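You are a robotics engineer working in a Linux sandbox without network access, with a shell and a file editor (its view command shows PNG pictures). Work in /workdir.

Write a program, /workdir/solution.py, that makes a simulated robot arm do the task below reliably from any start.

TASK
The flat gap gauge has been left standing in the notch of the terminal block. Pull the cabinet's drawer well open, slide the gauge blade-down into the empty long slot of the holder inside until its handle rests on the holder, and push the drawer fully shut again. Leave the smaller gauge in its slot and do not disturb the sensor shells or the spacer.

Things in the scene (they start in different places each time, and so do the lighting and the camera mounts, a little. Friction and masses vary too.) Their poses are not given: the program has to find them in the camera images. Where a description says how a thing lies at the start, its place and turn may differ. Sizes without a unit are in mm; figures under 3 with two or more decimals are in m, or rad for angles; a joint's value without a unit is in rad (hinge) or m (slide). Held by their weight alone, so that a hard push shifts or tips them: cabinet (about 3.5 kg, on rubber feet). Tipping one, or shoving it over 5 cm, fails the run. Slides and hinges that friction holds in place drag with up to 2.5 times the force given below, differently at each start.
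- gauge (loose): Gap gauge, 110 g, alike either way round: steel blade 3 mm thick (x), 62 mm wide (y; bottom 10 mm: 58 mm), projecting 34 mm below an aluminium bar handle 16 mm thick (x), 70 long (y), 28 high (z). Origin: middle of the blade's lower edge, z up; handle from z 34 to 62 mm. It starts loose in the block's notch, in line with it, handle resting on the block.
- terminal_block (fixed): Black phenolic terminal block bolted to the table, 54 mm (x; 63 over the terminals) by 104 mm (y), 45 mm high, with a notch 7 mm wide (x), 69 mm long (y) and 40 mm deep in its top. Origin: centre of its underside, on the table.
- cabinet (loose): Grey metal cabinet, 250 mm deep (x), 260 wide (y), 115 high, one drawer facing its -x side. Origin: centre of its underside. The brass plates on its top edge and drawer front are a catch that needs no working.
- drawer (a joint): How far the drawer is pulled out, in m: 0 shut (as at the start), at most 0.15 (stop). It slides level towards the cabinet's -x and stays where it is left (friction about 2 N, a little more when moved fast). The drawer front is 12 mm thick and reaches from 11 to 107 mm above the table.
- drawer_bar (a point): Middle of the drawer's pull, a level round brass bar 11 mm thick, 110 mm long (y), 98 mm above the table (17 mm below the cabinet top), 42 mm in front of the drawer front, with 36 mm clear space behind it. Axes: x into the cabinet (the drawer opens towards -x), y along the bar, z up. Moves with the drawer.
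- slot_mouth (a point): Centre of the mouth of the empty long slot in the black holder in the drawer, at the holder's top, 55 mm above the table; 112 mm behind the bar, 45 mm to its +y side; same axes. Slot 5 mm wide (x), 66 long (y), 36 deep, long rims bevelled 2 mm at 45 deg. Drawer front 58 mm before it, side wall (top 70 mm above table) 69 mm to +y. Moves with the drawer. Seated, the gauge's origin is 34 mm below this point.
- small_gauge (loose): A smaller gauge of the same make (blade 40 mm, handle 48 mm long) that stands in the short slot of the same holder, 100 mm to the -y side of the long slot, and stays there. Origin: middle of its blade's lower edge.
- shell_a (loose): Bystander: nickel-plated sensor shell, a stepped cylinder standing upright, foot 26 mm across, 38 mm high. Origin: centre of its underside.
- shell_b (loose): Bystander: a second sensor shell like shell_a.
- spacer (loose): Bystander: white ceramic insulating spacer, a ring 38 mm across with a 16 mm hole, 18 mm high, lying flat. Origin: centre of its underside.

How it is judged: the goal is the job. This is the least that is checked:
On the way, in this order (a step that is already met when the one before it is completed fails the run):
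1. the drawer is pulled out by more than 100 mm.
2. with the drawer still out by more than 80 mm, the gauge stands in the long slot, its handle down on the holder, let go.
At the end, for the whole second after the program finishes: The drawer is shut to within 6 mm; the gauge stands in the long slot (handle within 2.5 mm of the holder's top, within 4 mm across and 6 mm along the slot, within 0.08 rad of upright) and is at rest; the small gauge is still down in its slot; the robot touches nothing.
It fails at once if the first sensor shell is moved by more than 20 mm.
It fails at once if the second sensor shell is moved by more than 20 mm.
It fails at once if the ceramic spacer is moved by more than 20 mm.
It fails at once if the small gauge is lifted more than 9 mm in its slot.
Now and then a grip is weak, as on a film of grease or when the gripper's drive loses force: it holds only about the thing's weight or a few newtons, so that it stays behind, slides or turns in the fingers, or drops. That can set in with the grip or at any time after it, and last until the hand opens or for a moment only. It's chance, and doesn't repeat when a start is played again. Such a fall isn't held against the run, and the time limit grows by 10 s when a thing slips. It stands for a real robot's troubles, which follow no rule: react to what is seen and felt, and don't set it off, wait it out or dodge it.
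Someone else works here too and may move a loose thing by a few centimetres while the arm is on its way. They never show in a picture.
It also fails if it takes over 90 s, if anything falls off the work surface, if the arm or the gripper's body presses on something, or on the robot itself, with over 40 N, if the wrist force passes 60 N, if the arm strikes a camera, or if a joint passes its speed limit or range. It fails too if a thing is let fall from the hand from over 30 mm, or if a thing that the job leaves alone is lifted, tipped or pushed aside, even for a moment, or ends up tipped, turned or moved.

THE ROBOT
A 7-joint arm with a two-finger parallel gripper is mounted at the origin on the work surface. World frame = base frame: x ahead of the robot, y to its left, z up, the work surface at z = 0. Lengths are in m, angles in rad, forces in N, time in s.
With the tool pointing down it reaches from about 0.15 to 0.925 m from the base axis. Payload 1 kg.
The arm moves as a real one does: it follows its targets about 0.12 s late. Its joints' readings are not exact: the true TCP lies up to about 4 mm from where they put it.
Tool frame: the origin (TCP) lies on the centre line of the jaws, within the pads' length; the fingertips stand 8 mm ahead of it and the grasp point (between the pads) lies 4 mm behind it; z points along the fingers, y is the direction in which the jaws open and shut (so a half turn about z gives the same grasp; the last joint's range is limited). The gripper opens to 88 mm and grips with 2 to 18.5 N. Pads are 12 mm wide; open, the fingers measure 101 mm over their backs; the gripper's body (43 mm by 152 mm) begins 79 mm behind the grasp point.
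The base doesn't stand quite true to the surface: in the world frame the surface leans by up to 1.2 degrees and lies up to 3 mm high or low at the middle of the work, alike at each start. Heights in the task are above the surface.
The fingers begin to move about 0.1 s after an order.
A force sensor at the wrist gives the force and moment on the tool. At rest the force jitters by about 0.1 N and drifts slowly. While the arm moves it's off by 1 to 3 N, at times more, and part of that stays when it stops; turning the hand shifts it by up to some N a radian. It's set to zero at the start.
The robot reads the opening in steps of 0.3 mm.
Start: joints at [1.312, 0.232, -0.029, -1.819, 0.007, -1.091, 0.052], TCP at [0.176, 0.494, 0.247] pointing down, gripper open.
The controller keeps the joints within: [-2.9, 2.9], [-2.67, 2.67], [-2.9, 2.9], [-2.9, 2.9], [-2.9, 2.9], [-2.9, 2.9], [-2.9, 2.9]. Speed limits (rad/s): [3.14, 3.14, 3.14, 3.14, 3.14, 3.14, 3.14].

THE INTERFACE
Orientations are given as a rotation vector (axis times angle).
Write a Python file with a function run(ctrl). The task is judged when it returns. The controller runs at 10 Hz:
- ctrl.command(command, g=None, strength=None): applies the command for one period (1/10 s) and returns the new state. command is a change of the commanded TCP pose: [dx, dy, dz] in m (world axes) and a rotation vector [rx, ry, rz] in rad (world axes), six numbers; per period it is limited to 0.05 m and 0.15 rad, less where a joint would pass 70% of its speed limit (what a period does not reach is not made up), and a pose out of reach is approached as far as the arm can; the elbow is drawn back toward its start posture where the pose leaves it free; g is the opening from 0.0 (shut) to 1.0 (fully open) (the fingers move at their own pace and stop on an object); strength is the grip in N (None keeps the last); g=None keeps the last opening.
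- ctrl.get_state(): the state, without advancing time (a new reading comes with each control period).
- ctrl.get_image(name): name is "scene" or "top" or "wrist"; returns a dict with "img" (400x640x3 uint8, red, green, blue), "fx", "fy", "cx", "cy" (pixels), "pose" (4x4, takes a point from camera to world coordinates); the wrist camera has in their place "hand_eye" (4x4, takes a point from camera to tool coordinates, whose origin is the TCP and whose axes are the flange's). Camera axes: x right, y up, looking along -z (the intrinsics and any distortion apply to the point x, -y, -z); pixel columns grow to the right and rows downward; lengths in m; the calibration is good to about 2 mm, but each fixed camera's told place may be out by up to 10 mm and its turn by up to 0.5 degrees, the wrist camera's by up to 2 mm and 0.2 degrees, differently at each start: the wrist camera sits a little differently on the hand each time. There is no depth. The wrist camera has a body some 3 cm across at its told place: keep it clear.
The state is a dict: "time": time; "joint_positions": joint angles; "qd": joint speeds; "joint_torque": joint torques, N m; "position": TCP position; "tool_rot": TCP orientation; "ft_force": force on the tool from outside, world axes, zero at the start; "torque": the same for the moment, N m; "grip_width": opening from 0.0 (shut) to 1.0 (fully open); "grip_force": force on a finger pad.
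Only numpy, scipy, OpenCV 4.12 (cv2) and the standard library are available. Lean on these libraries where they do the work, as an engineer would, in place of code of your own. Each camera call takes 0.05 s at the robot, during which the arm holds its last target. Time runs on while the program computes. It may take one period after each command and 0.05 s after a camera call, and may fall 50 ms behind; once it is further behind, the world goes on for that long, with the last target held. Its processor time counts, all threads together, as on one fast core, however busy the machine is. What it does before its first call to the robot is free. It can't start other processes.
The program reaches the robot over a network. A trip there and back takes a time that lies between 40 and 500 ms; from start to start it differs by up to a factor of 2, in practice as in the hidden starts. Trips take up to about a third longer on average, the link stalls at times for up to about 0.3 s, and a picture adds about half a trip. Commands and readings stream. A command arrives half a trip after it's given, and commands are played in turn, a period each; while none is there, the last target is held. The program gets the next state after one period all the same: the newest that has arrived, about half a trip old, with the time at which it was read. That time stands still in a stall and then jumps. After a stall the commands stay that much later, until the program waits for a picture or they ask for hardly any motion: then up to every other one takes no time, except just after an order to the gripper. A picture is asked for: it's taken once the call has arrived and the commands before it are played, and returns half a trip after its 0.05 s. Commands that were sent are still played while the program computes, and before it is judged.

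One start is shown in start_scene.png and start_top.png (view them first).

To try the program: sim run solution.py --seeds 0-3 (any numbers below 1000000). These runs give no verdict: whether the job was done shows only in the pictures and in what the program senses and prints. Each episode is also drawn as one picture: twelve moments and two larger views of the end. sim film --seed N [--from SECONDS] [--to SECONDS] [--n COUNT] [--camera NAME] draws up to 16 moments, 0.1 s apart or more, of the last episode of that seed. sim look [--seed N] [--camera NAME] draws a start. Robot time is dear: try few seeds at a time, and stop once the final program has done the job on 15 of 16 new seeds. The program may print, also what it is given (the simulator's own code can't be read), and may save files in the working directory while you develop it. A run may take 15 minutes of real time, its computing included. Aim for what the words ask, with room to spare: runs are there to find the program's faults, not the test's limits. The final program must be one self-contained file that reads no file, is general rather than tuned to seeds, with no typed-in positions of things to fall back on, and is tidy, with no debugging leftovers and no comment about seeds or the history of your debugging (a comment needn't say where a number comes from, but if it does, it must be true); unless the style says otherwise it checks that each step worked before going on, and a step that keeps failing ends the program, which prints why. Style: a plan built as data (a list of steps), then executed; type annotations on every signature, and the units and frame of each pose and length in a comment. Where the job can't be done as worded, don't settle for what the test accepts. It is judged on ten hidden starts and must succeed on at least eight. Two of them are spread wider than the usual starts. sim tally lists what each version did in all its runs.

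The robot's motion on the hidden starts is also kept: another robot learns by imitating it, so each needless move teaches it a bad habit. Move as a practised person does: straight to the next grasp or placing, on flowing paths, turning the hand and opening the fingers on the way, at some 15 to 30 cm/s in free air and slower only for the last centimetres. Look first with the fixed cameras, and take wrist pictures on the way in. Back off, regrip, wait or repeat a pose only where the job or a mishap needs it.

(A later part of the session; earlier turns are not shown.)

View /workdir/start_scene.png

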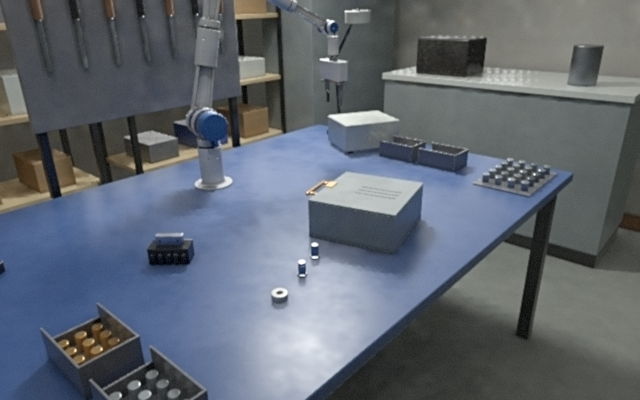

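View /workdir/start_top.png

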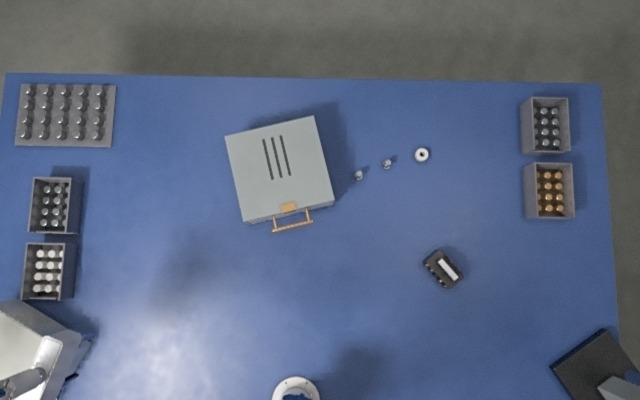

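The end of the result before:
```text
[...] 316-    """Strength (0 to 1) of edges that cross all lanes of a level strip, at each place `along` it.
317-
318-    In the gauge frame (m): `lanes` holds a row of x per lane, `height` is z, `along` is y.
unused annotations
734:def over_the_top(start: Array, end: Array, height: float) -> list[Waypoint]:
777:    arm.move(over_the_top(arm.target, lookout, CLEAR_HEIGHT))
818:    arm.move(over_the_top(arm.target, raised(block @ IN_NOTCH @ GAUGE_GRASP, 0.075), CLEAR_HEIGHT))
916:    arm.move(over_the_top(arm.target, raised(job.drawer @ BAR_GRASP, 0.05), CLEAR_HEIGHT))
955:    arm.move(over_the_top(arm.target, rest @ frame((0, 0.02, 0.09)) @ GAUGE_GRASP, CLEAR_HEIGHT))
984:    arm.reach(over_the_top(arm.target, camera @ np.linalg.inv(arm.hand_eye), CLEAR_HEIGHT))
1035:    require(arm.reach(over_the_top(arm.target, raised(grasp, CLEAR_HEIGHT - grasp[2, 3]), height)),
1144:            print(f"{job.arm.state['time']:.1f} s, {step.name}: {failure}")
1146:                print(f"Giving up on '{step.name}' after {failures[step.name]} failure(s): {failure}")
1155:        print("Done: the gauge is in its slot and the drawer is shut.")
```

```bash
cd /workdir && sim run solution.py --seeds 200-203; ls -t pics | head
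```

```text
seed 200: ran (21.29 s, 0.12 s of it while the program computed)
  peaks (forces smoothed over 0.04 s; joint_speed as a share of its limit): {'wrist_N': 13.88, 'joint_speed': 0.24}
  printed:
    Done: the gauge is in its slot and the drawer is shut.
seed 201: ran (19.59 s, 0.12 s of it while the program computed)
  peaks (forces smoothed over 0.04 s; joint_speed as a share of its limit): {'wrist_N': 14.09, 'joint_speed': 0.28}
  printed:
    Done: the gauge is in its slot and the drawer is shut.
seed 202: ran (19.92 s, 0.12 s of it while the program computed)
  peaks (forces smoothed over 0.04 s; joint_speed as a share of its limit): {'wrist_N': 10.64, 'joint_speed': 0.3}
  printed:
    Done: the gauge is in its slot and the drawer is shut.
seed 203: ran (20.89 s, 0.06 s of it while the program computed)
  peaks (forces smoothed over 0.04 s; joint_speed as a share of its limit): {'wrist_N': 15.69, 'joint_speed': 0.26}
  printed:
    Done: the gauge is in its slot and the drawer is shut.
seed 200 drawn, picture: /workdir/pics/film_45_200.png
seed 201 drawn, picture: /workdir/pics/film_45_201.png
seed 202 drawn, picture: /workdir/pics/film_45_202.png
seed 203 drawn, picture: /workdir/pics/film_45_203.png
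4 run
film_45_203.png
film_45_202.png
film_45_201.png
film_45_200.png
film_41_26.png
film_40_23.png
film_39_25.png
film_38_24.png
film_38_23.png
film_36_10.png
```

View /workdir/pics/film_45_200.png

```bash
cd /workdir && sim run solution.py --seeds 204-207
```

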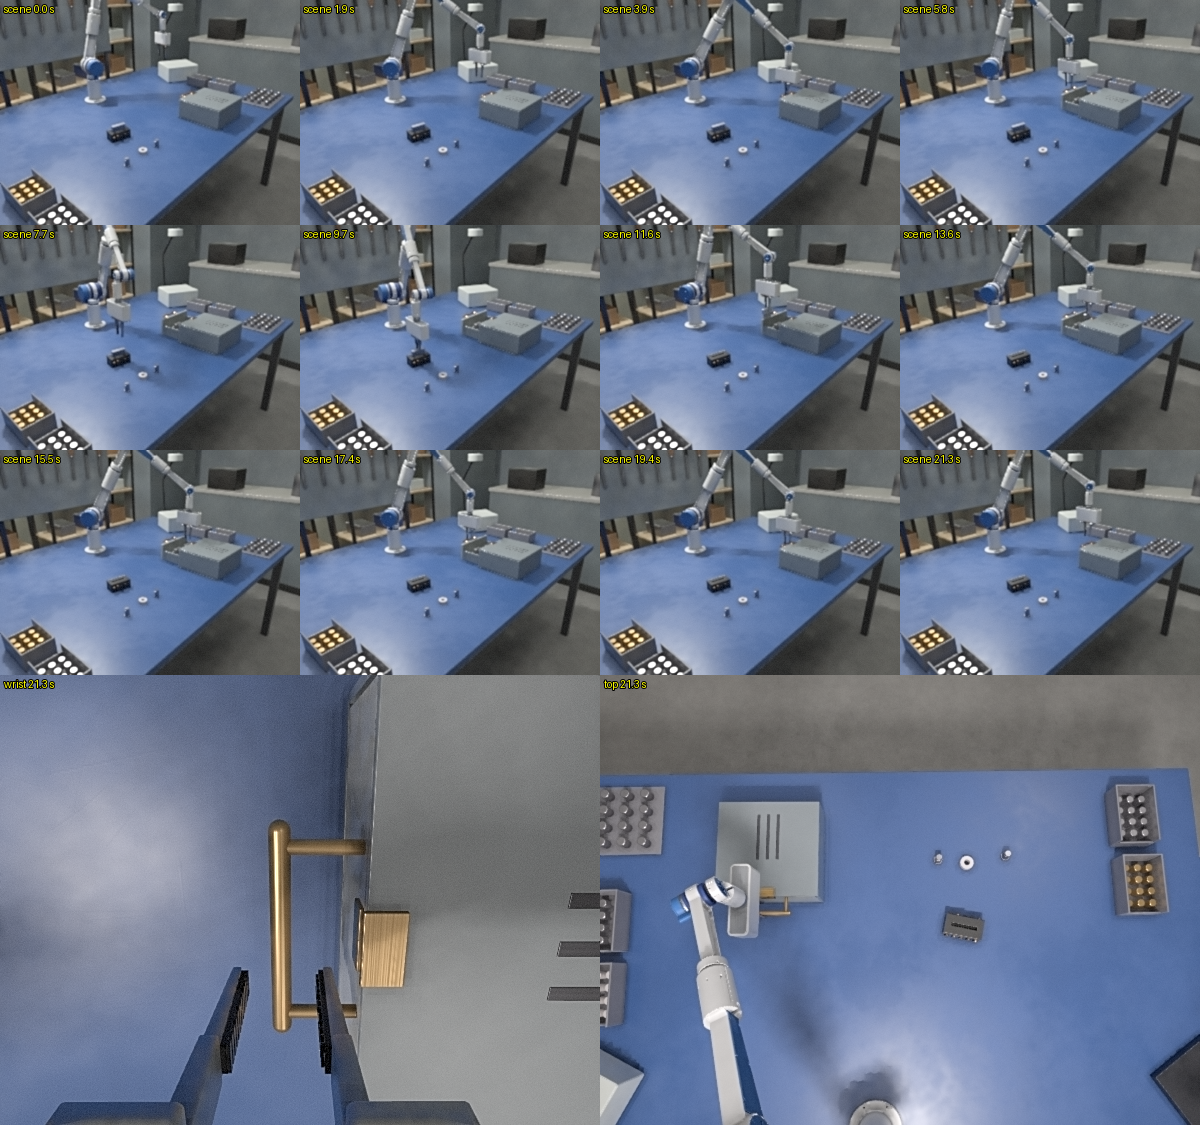

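```text
seed 204: ran (21.68 s, 0.17 s of it while the program computed)
  peaks (forces smoothed over 0.04 s; joint_speed as a share of its limit): {'wrist_N': 14.65, 'joint_speed': 0.24}
  printed:
    Done: the gauge is in its slot and the drawer is shut.
seed 205: ran (20.3 s, 0.19 s of it while the program computed)
  peaks (forces smoothed over 0.04 s; joint_speed as a share of its limit): {'wrist_N': 19.17, 'joint_speed': 0.25}
  printed:
    Done: the gauge is in its slot and the drawer is shut.
seed 206: ran (21.26 s, 0.24 s of it while the program computed)
  peaks (forces smoothed over 0.04 s; joint_speed as a share of its limit): {'wrist_N': 18.31, 'joint_speed': 0.26}
  printed:
    Done: the gauge is in its slot and the drawer is shut.
seed 207: ran (20.72 s, 0.13 s of it while the program computed)
  peaks (forces smoothed over 0.04 s; joint_speed as a share of its limit): {'wrist_N': 14.18, 'joint_speed': 0.28}
  printed:
    Done: the gauge is in its slot and the drawer is shut.
seed 204 drawn, picture: /workdir/pics/film_49_204.png
seed 205 drawn, picture: /workdir/pics/film_49_205.png
seed 206 drawn, picture: /workdir/pics/film_49_206.png
seed 207 drawn, picture: /workdir/pics/film_49_207.png
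4 run
```

```bash
cd /workdir && sim run solution.py --seeds 208-211
```

```text
seed 208: ran (21.84 s, 0.17 s of it while the program computed)
  peaks (forces smoothed over 0.04 s; joint_speed as a share of its limit): {'wrist_N': 19.2, 'joint_speed': 0.28}
  printed:
    Done: the gauge is in its slot and the drawer is shut.
seed 209: ran (21.41 s, 0.14 s of it while the program computed)
  peaks (forces smoothed over 0.04 s; joint_speed as a share of its limit): {'wrist_N': 14.32, 'joint_speed': 0.24}
  printed:
    Done: the gauge is in its slot and the drawer is shut.
seed 210: ran (21.57 s, 0.14 s of it while the program computed)
  peaks (forces smoothed over 0.04 s; joint_speed as a share of its limit): {'wrist_N': 26.36, 'joint_speed': 0.3}
  printed:
    Done: the gauge is in its slot and the drawer is shut.
seed 211: ran (22.15 s, 0.15 s of it while the program computed)
  peaks (forces smoothed over 0.04 s; joint_speed as a share of its limit): {'wrist_N': 14.74, 'joint_speed': 0.29}
  printed:
    9.4 s, carry the gauge to the slot: the gauge slipped out of the fingers
    Done: the gauge is in its slot and the drawer is shut.
seed 208 drawn, picture: /workdir/pics/film_53_208.png
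seed 209 drawn, picture: /workdir/pics/film_53_209.png
seed 210 drawn, picture: /workdir/pics/film_53_210.png
seed 211 drawn, picture: /workdir/pics/film_53_211.png
4 run
```

```bash
cd /workdir && sim run solution.py --seeds 212-215; sim film --seed 211 --camera wrist --from 8 --to 20 --n 16; sim film --seed 210 --camera wrist --from 12 --to 21.5 --n 16
```

```text
seed 212: ran (20.11 s, 0.18 s of it while the program computed)
  peaks (forces smoothed over 0.04 s; joint_speed as a share of its limit): {'wrist_N': 16.54, 'joint_speed': 0.32}
  printed:
    Done: the gauge is in its slot and the drawer is shut.
seed 213: ran (20.42 s, 0.12 s of it while the program computed)
  peaks (forces smoothed over 0.04 s; joint_speed as a share of its limit): {'wrist_N': 14.71, 'joint_speed': 0.28}
  printed:
    Done: the gauge is in its slot and the drawer is shut.
seed 214: ran (20.9 s, 0.14 s of it while the program computed)
  peaks (forces smoothed over 0.04 s; joint_speed as a share of its limit): {'wrist_N': 16.31, 'joint_speed': 0.33}
  printed:
    Done: the gauge is in its slot and the drawer is shut.
seed 215: ran (21.38 s, 0.14 s of it while the program computed)
  peaks (forces smoothed over 0.04 s; joint_speed as a share of its limit): {'wrist_N': 19.98, 'joint_speed': 0.29}
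  printed:
    Done: the gauge is in its slot and the drawer is shut.
seed 212 drawn, picture: /workdir/pics/film_57_212.png
seed 213 drawn, picture: /workdir/pics/film_57_213.png
seed 214 drawn, picture: /workdir/pics/film_57_214.png
seed 215 drawn, picture: /workdir/pics/film_57_215.png
4 run
picture: /workdir/pics/part_1_211.png
picture: /workdir/pics/part_2_210.png
```

View /workdir/pics/part_1_211.png

View /workdir/pics/part_2_210.png

```bash
cd /workdir && sim tally | tail -4
```

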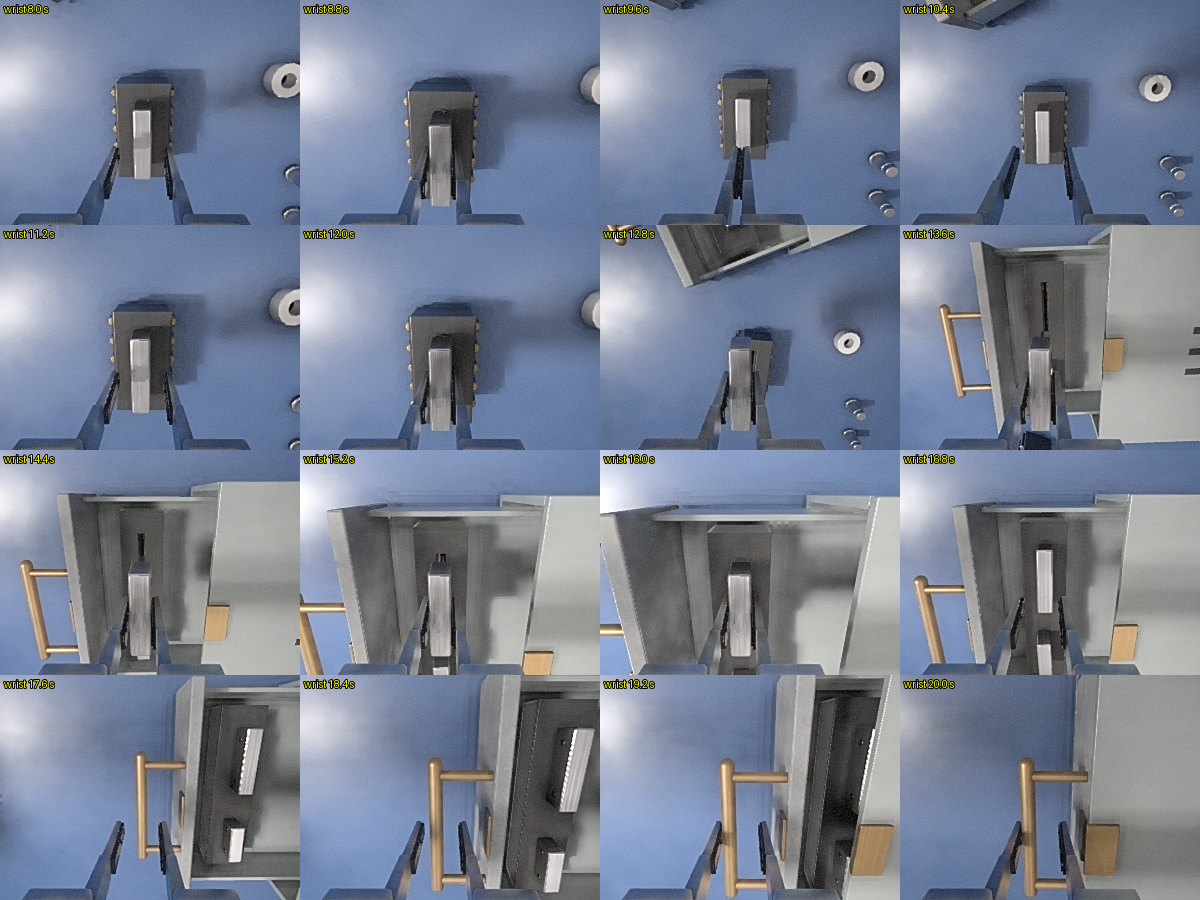

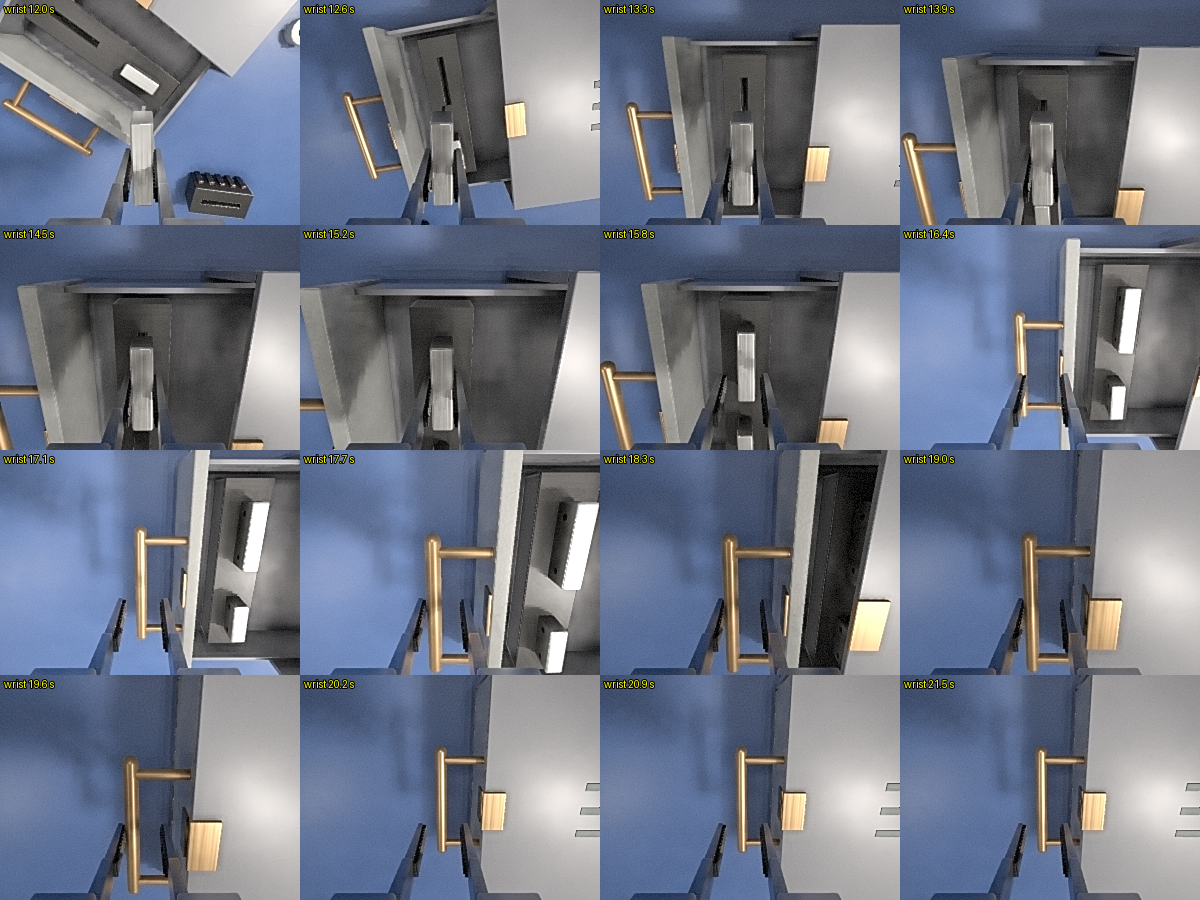

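```text
version 18, over.py: 1 runs, on seeds 25; peak wrist force 23 N, highest fall 19 mm, largest shift of a thing to be left alone 0 mm
version 19, s2.py: 1 runs, on seeds 23; peak wrist force 14 N, highest fall 0 mm, largest shift of a thing to be left alone 0 mm
version 20, over.py: 1 runs, on seeds 26; peak wrist force 34 N, highest fall 33 mm, largest shift of a thing to be left alone 0 mm
version 21, solution.py as it stands: 16 runs, on seeds 200-215; peak wrist force 26 N, highest fall 0 mm, largest shift of a thing to be left alone 0 mm
```

```bash
cd /workdir && cat > mont.py <<'EOF'
import subprocess,cv2,numpy as np,glob
T=dict(zip(range(200,216),[21.29,19.59,19.92,20.89,21.68,20.3,21.26,20.72,21.84,21.41,21.57,22.15,20.11,20.42,20.9,21.38]))
A=[];B=[];C=[]
for s,t in T.items():
    o=subprocess.run(f'sim film --seed {s} --camera wrist --from {t-4.6:.1f} --to {t-4.3:.1f} --n 2',shell=True,capture_output=True,text=True).stdout
    im=cv2.imread(o.split()[-1]); 
    if s==200: print(im.shape)
    h,w=im.shape[:2]; a=cv2.resize(im[:, :min(w,h*4//3)],(400,300))
    f=cv2.imread(glob.glob(f'pics/film_*_{s}.png')[0]); b=cv2.resize(f[675:,:600],(400,300),interpolation=cv2.INTER_AREA); c=cv2.resize(f[675:,600:],(400,300),interpolation=cv2.INTER_AREA)
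    for x,L in((a,A),(b,B),(c,C)):
        cv2.putText(x,str(s),(330,290),0,.8,(0,255,255),2); L.append(x)
for n,L in(('m1',A),('m2',B),('m3',C)): cv2.imwrite(f'd/{n}.png',np.vstack([np.hstack(L[i:i+4]) for i in range(0,16,4)]))
EOF
python3 mont.py
```

```text
(450, 1200, 3)
```

View /workdir/d/m1.png

View /workdir/d/m2.png

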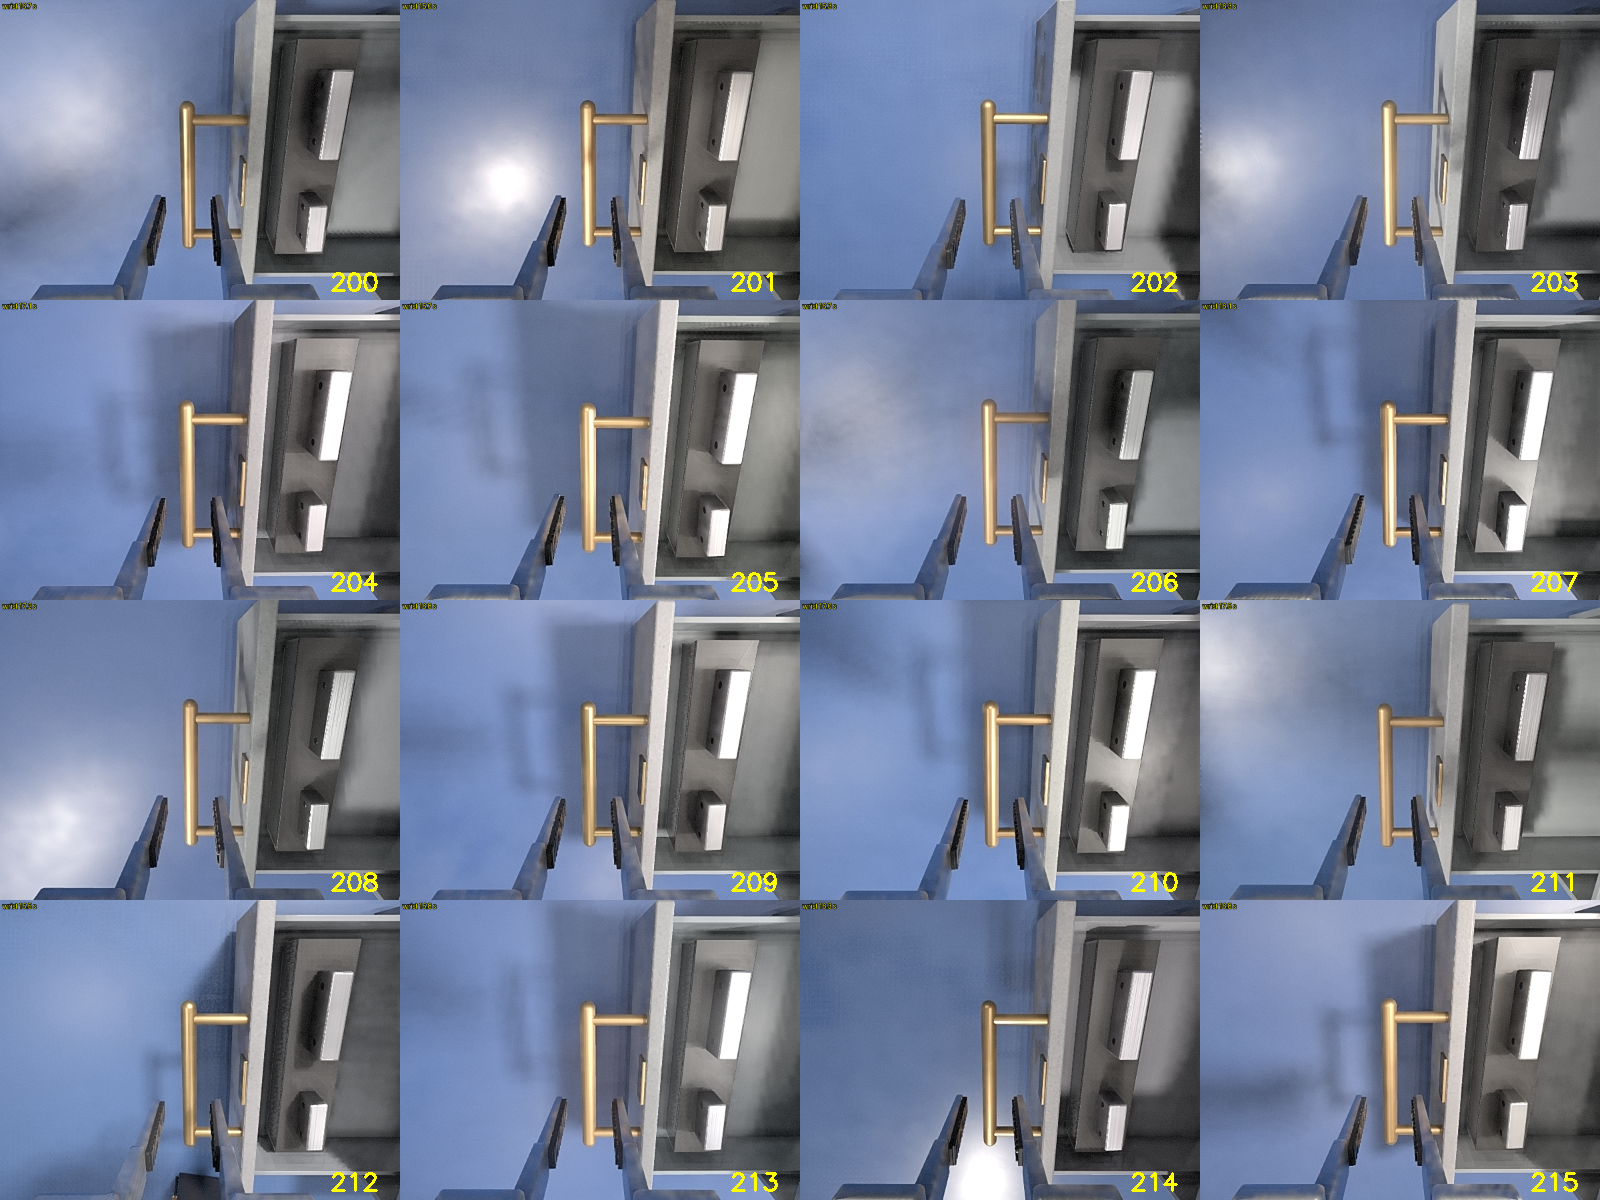

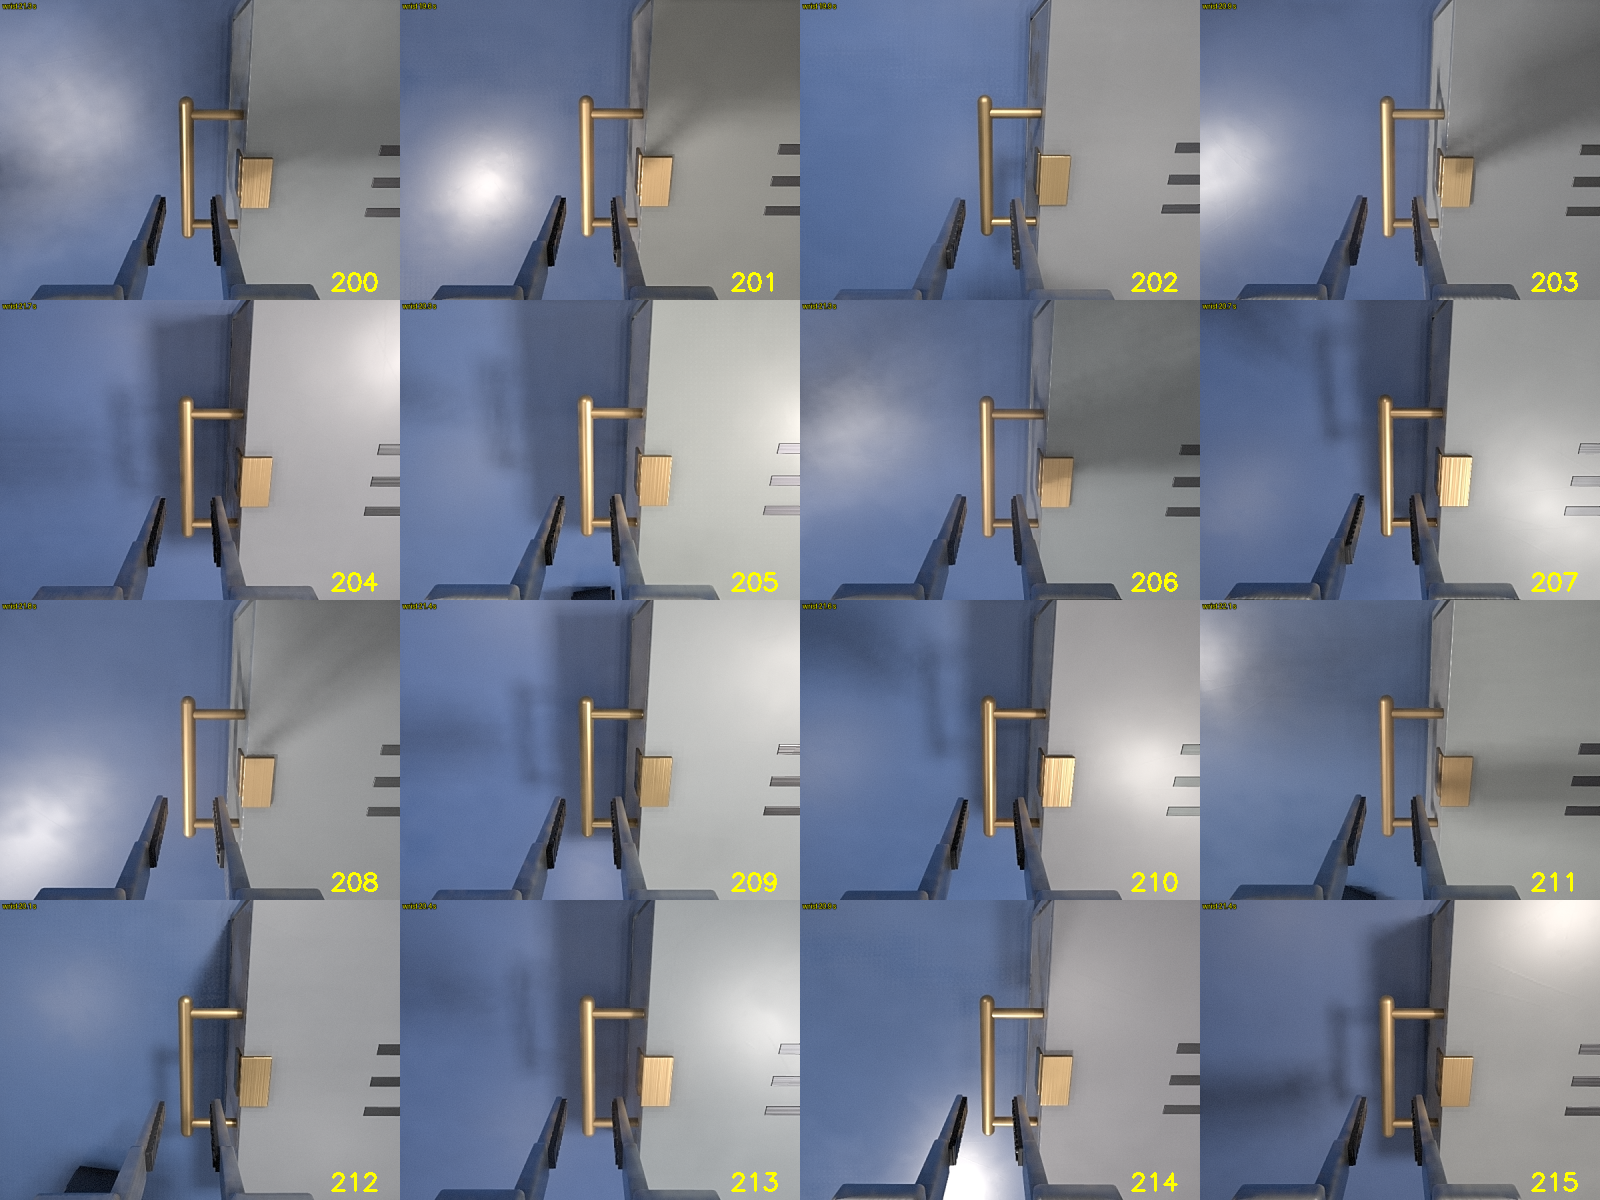

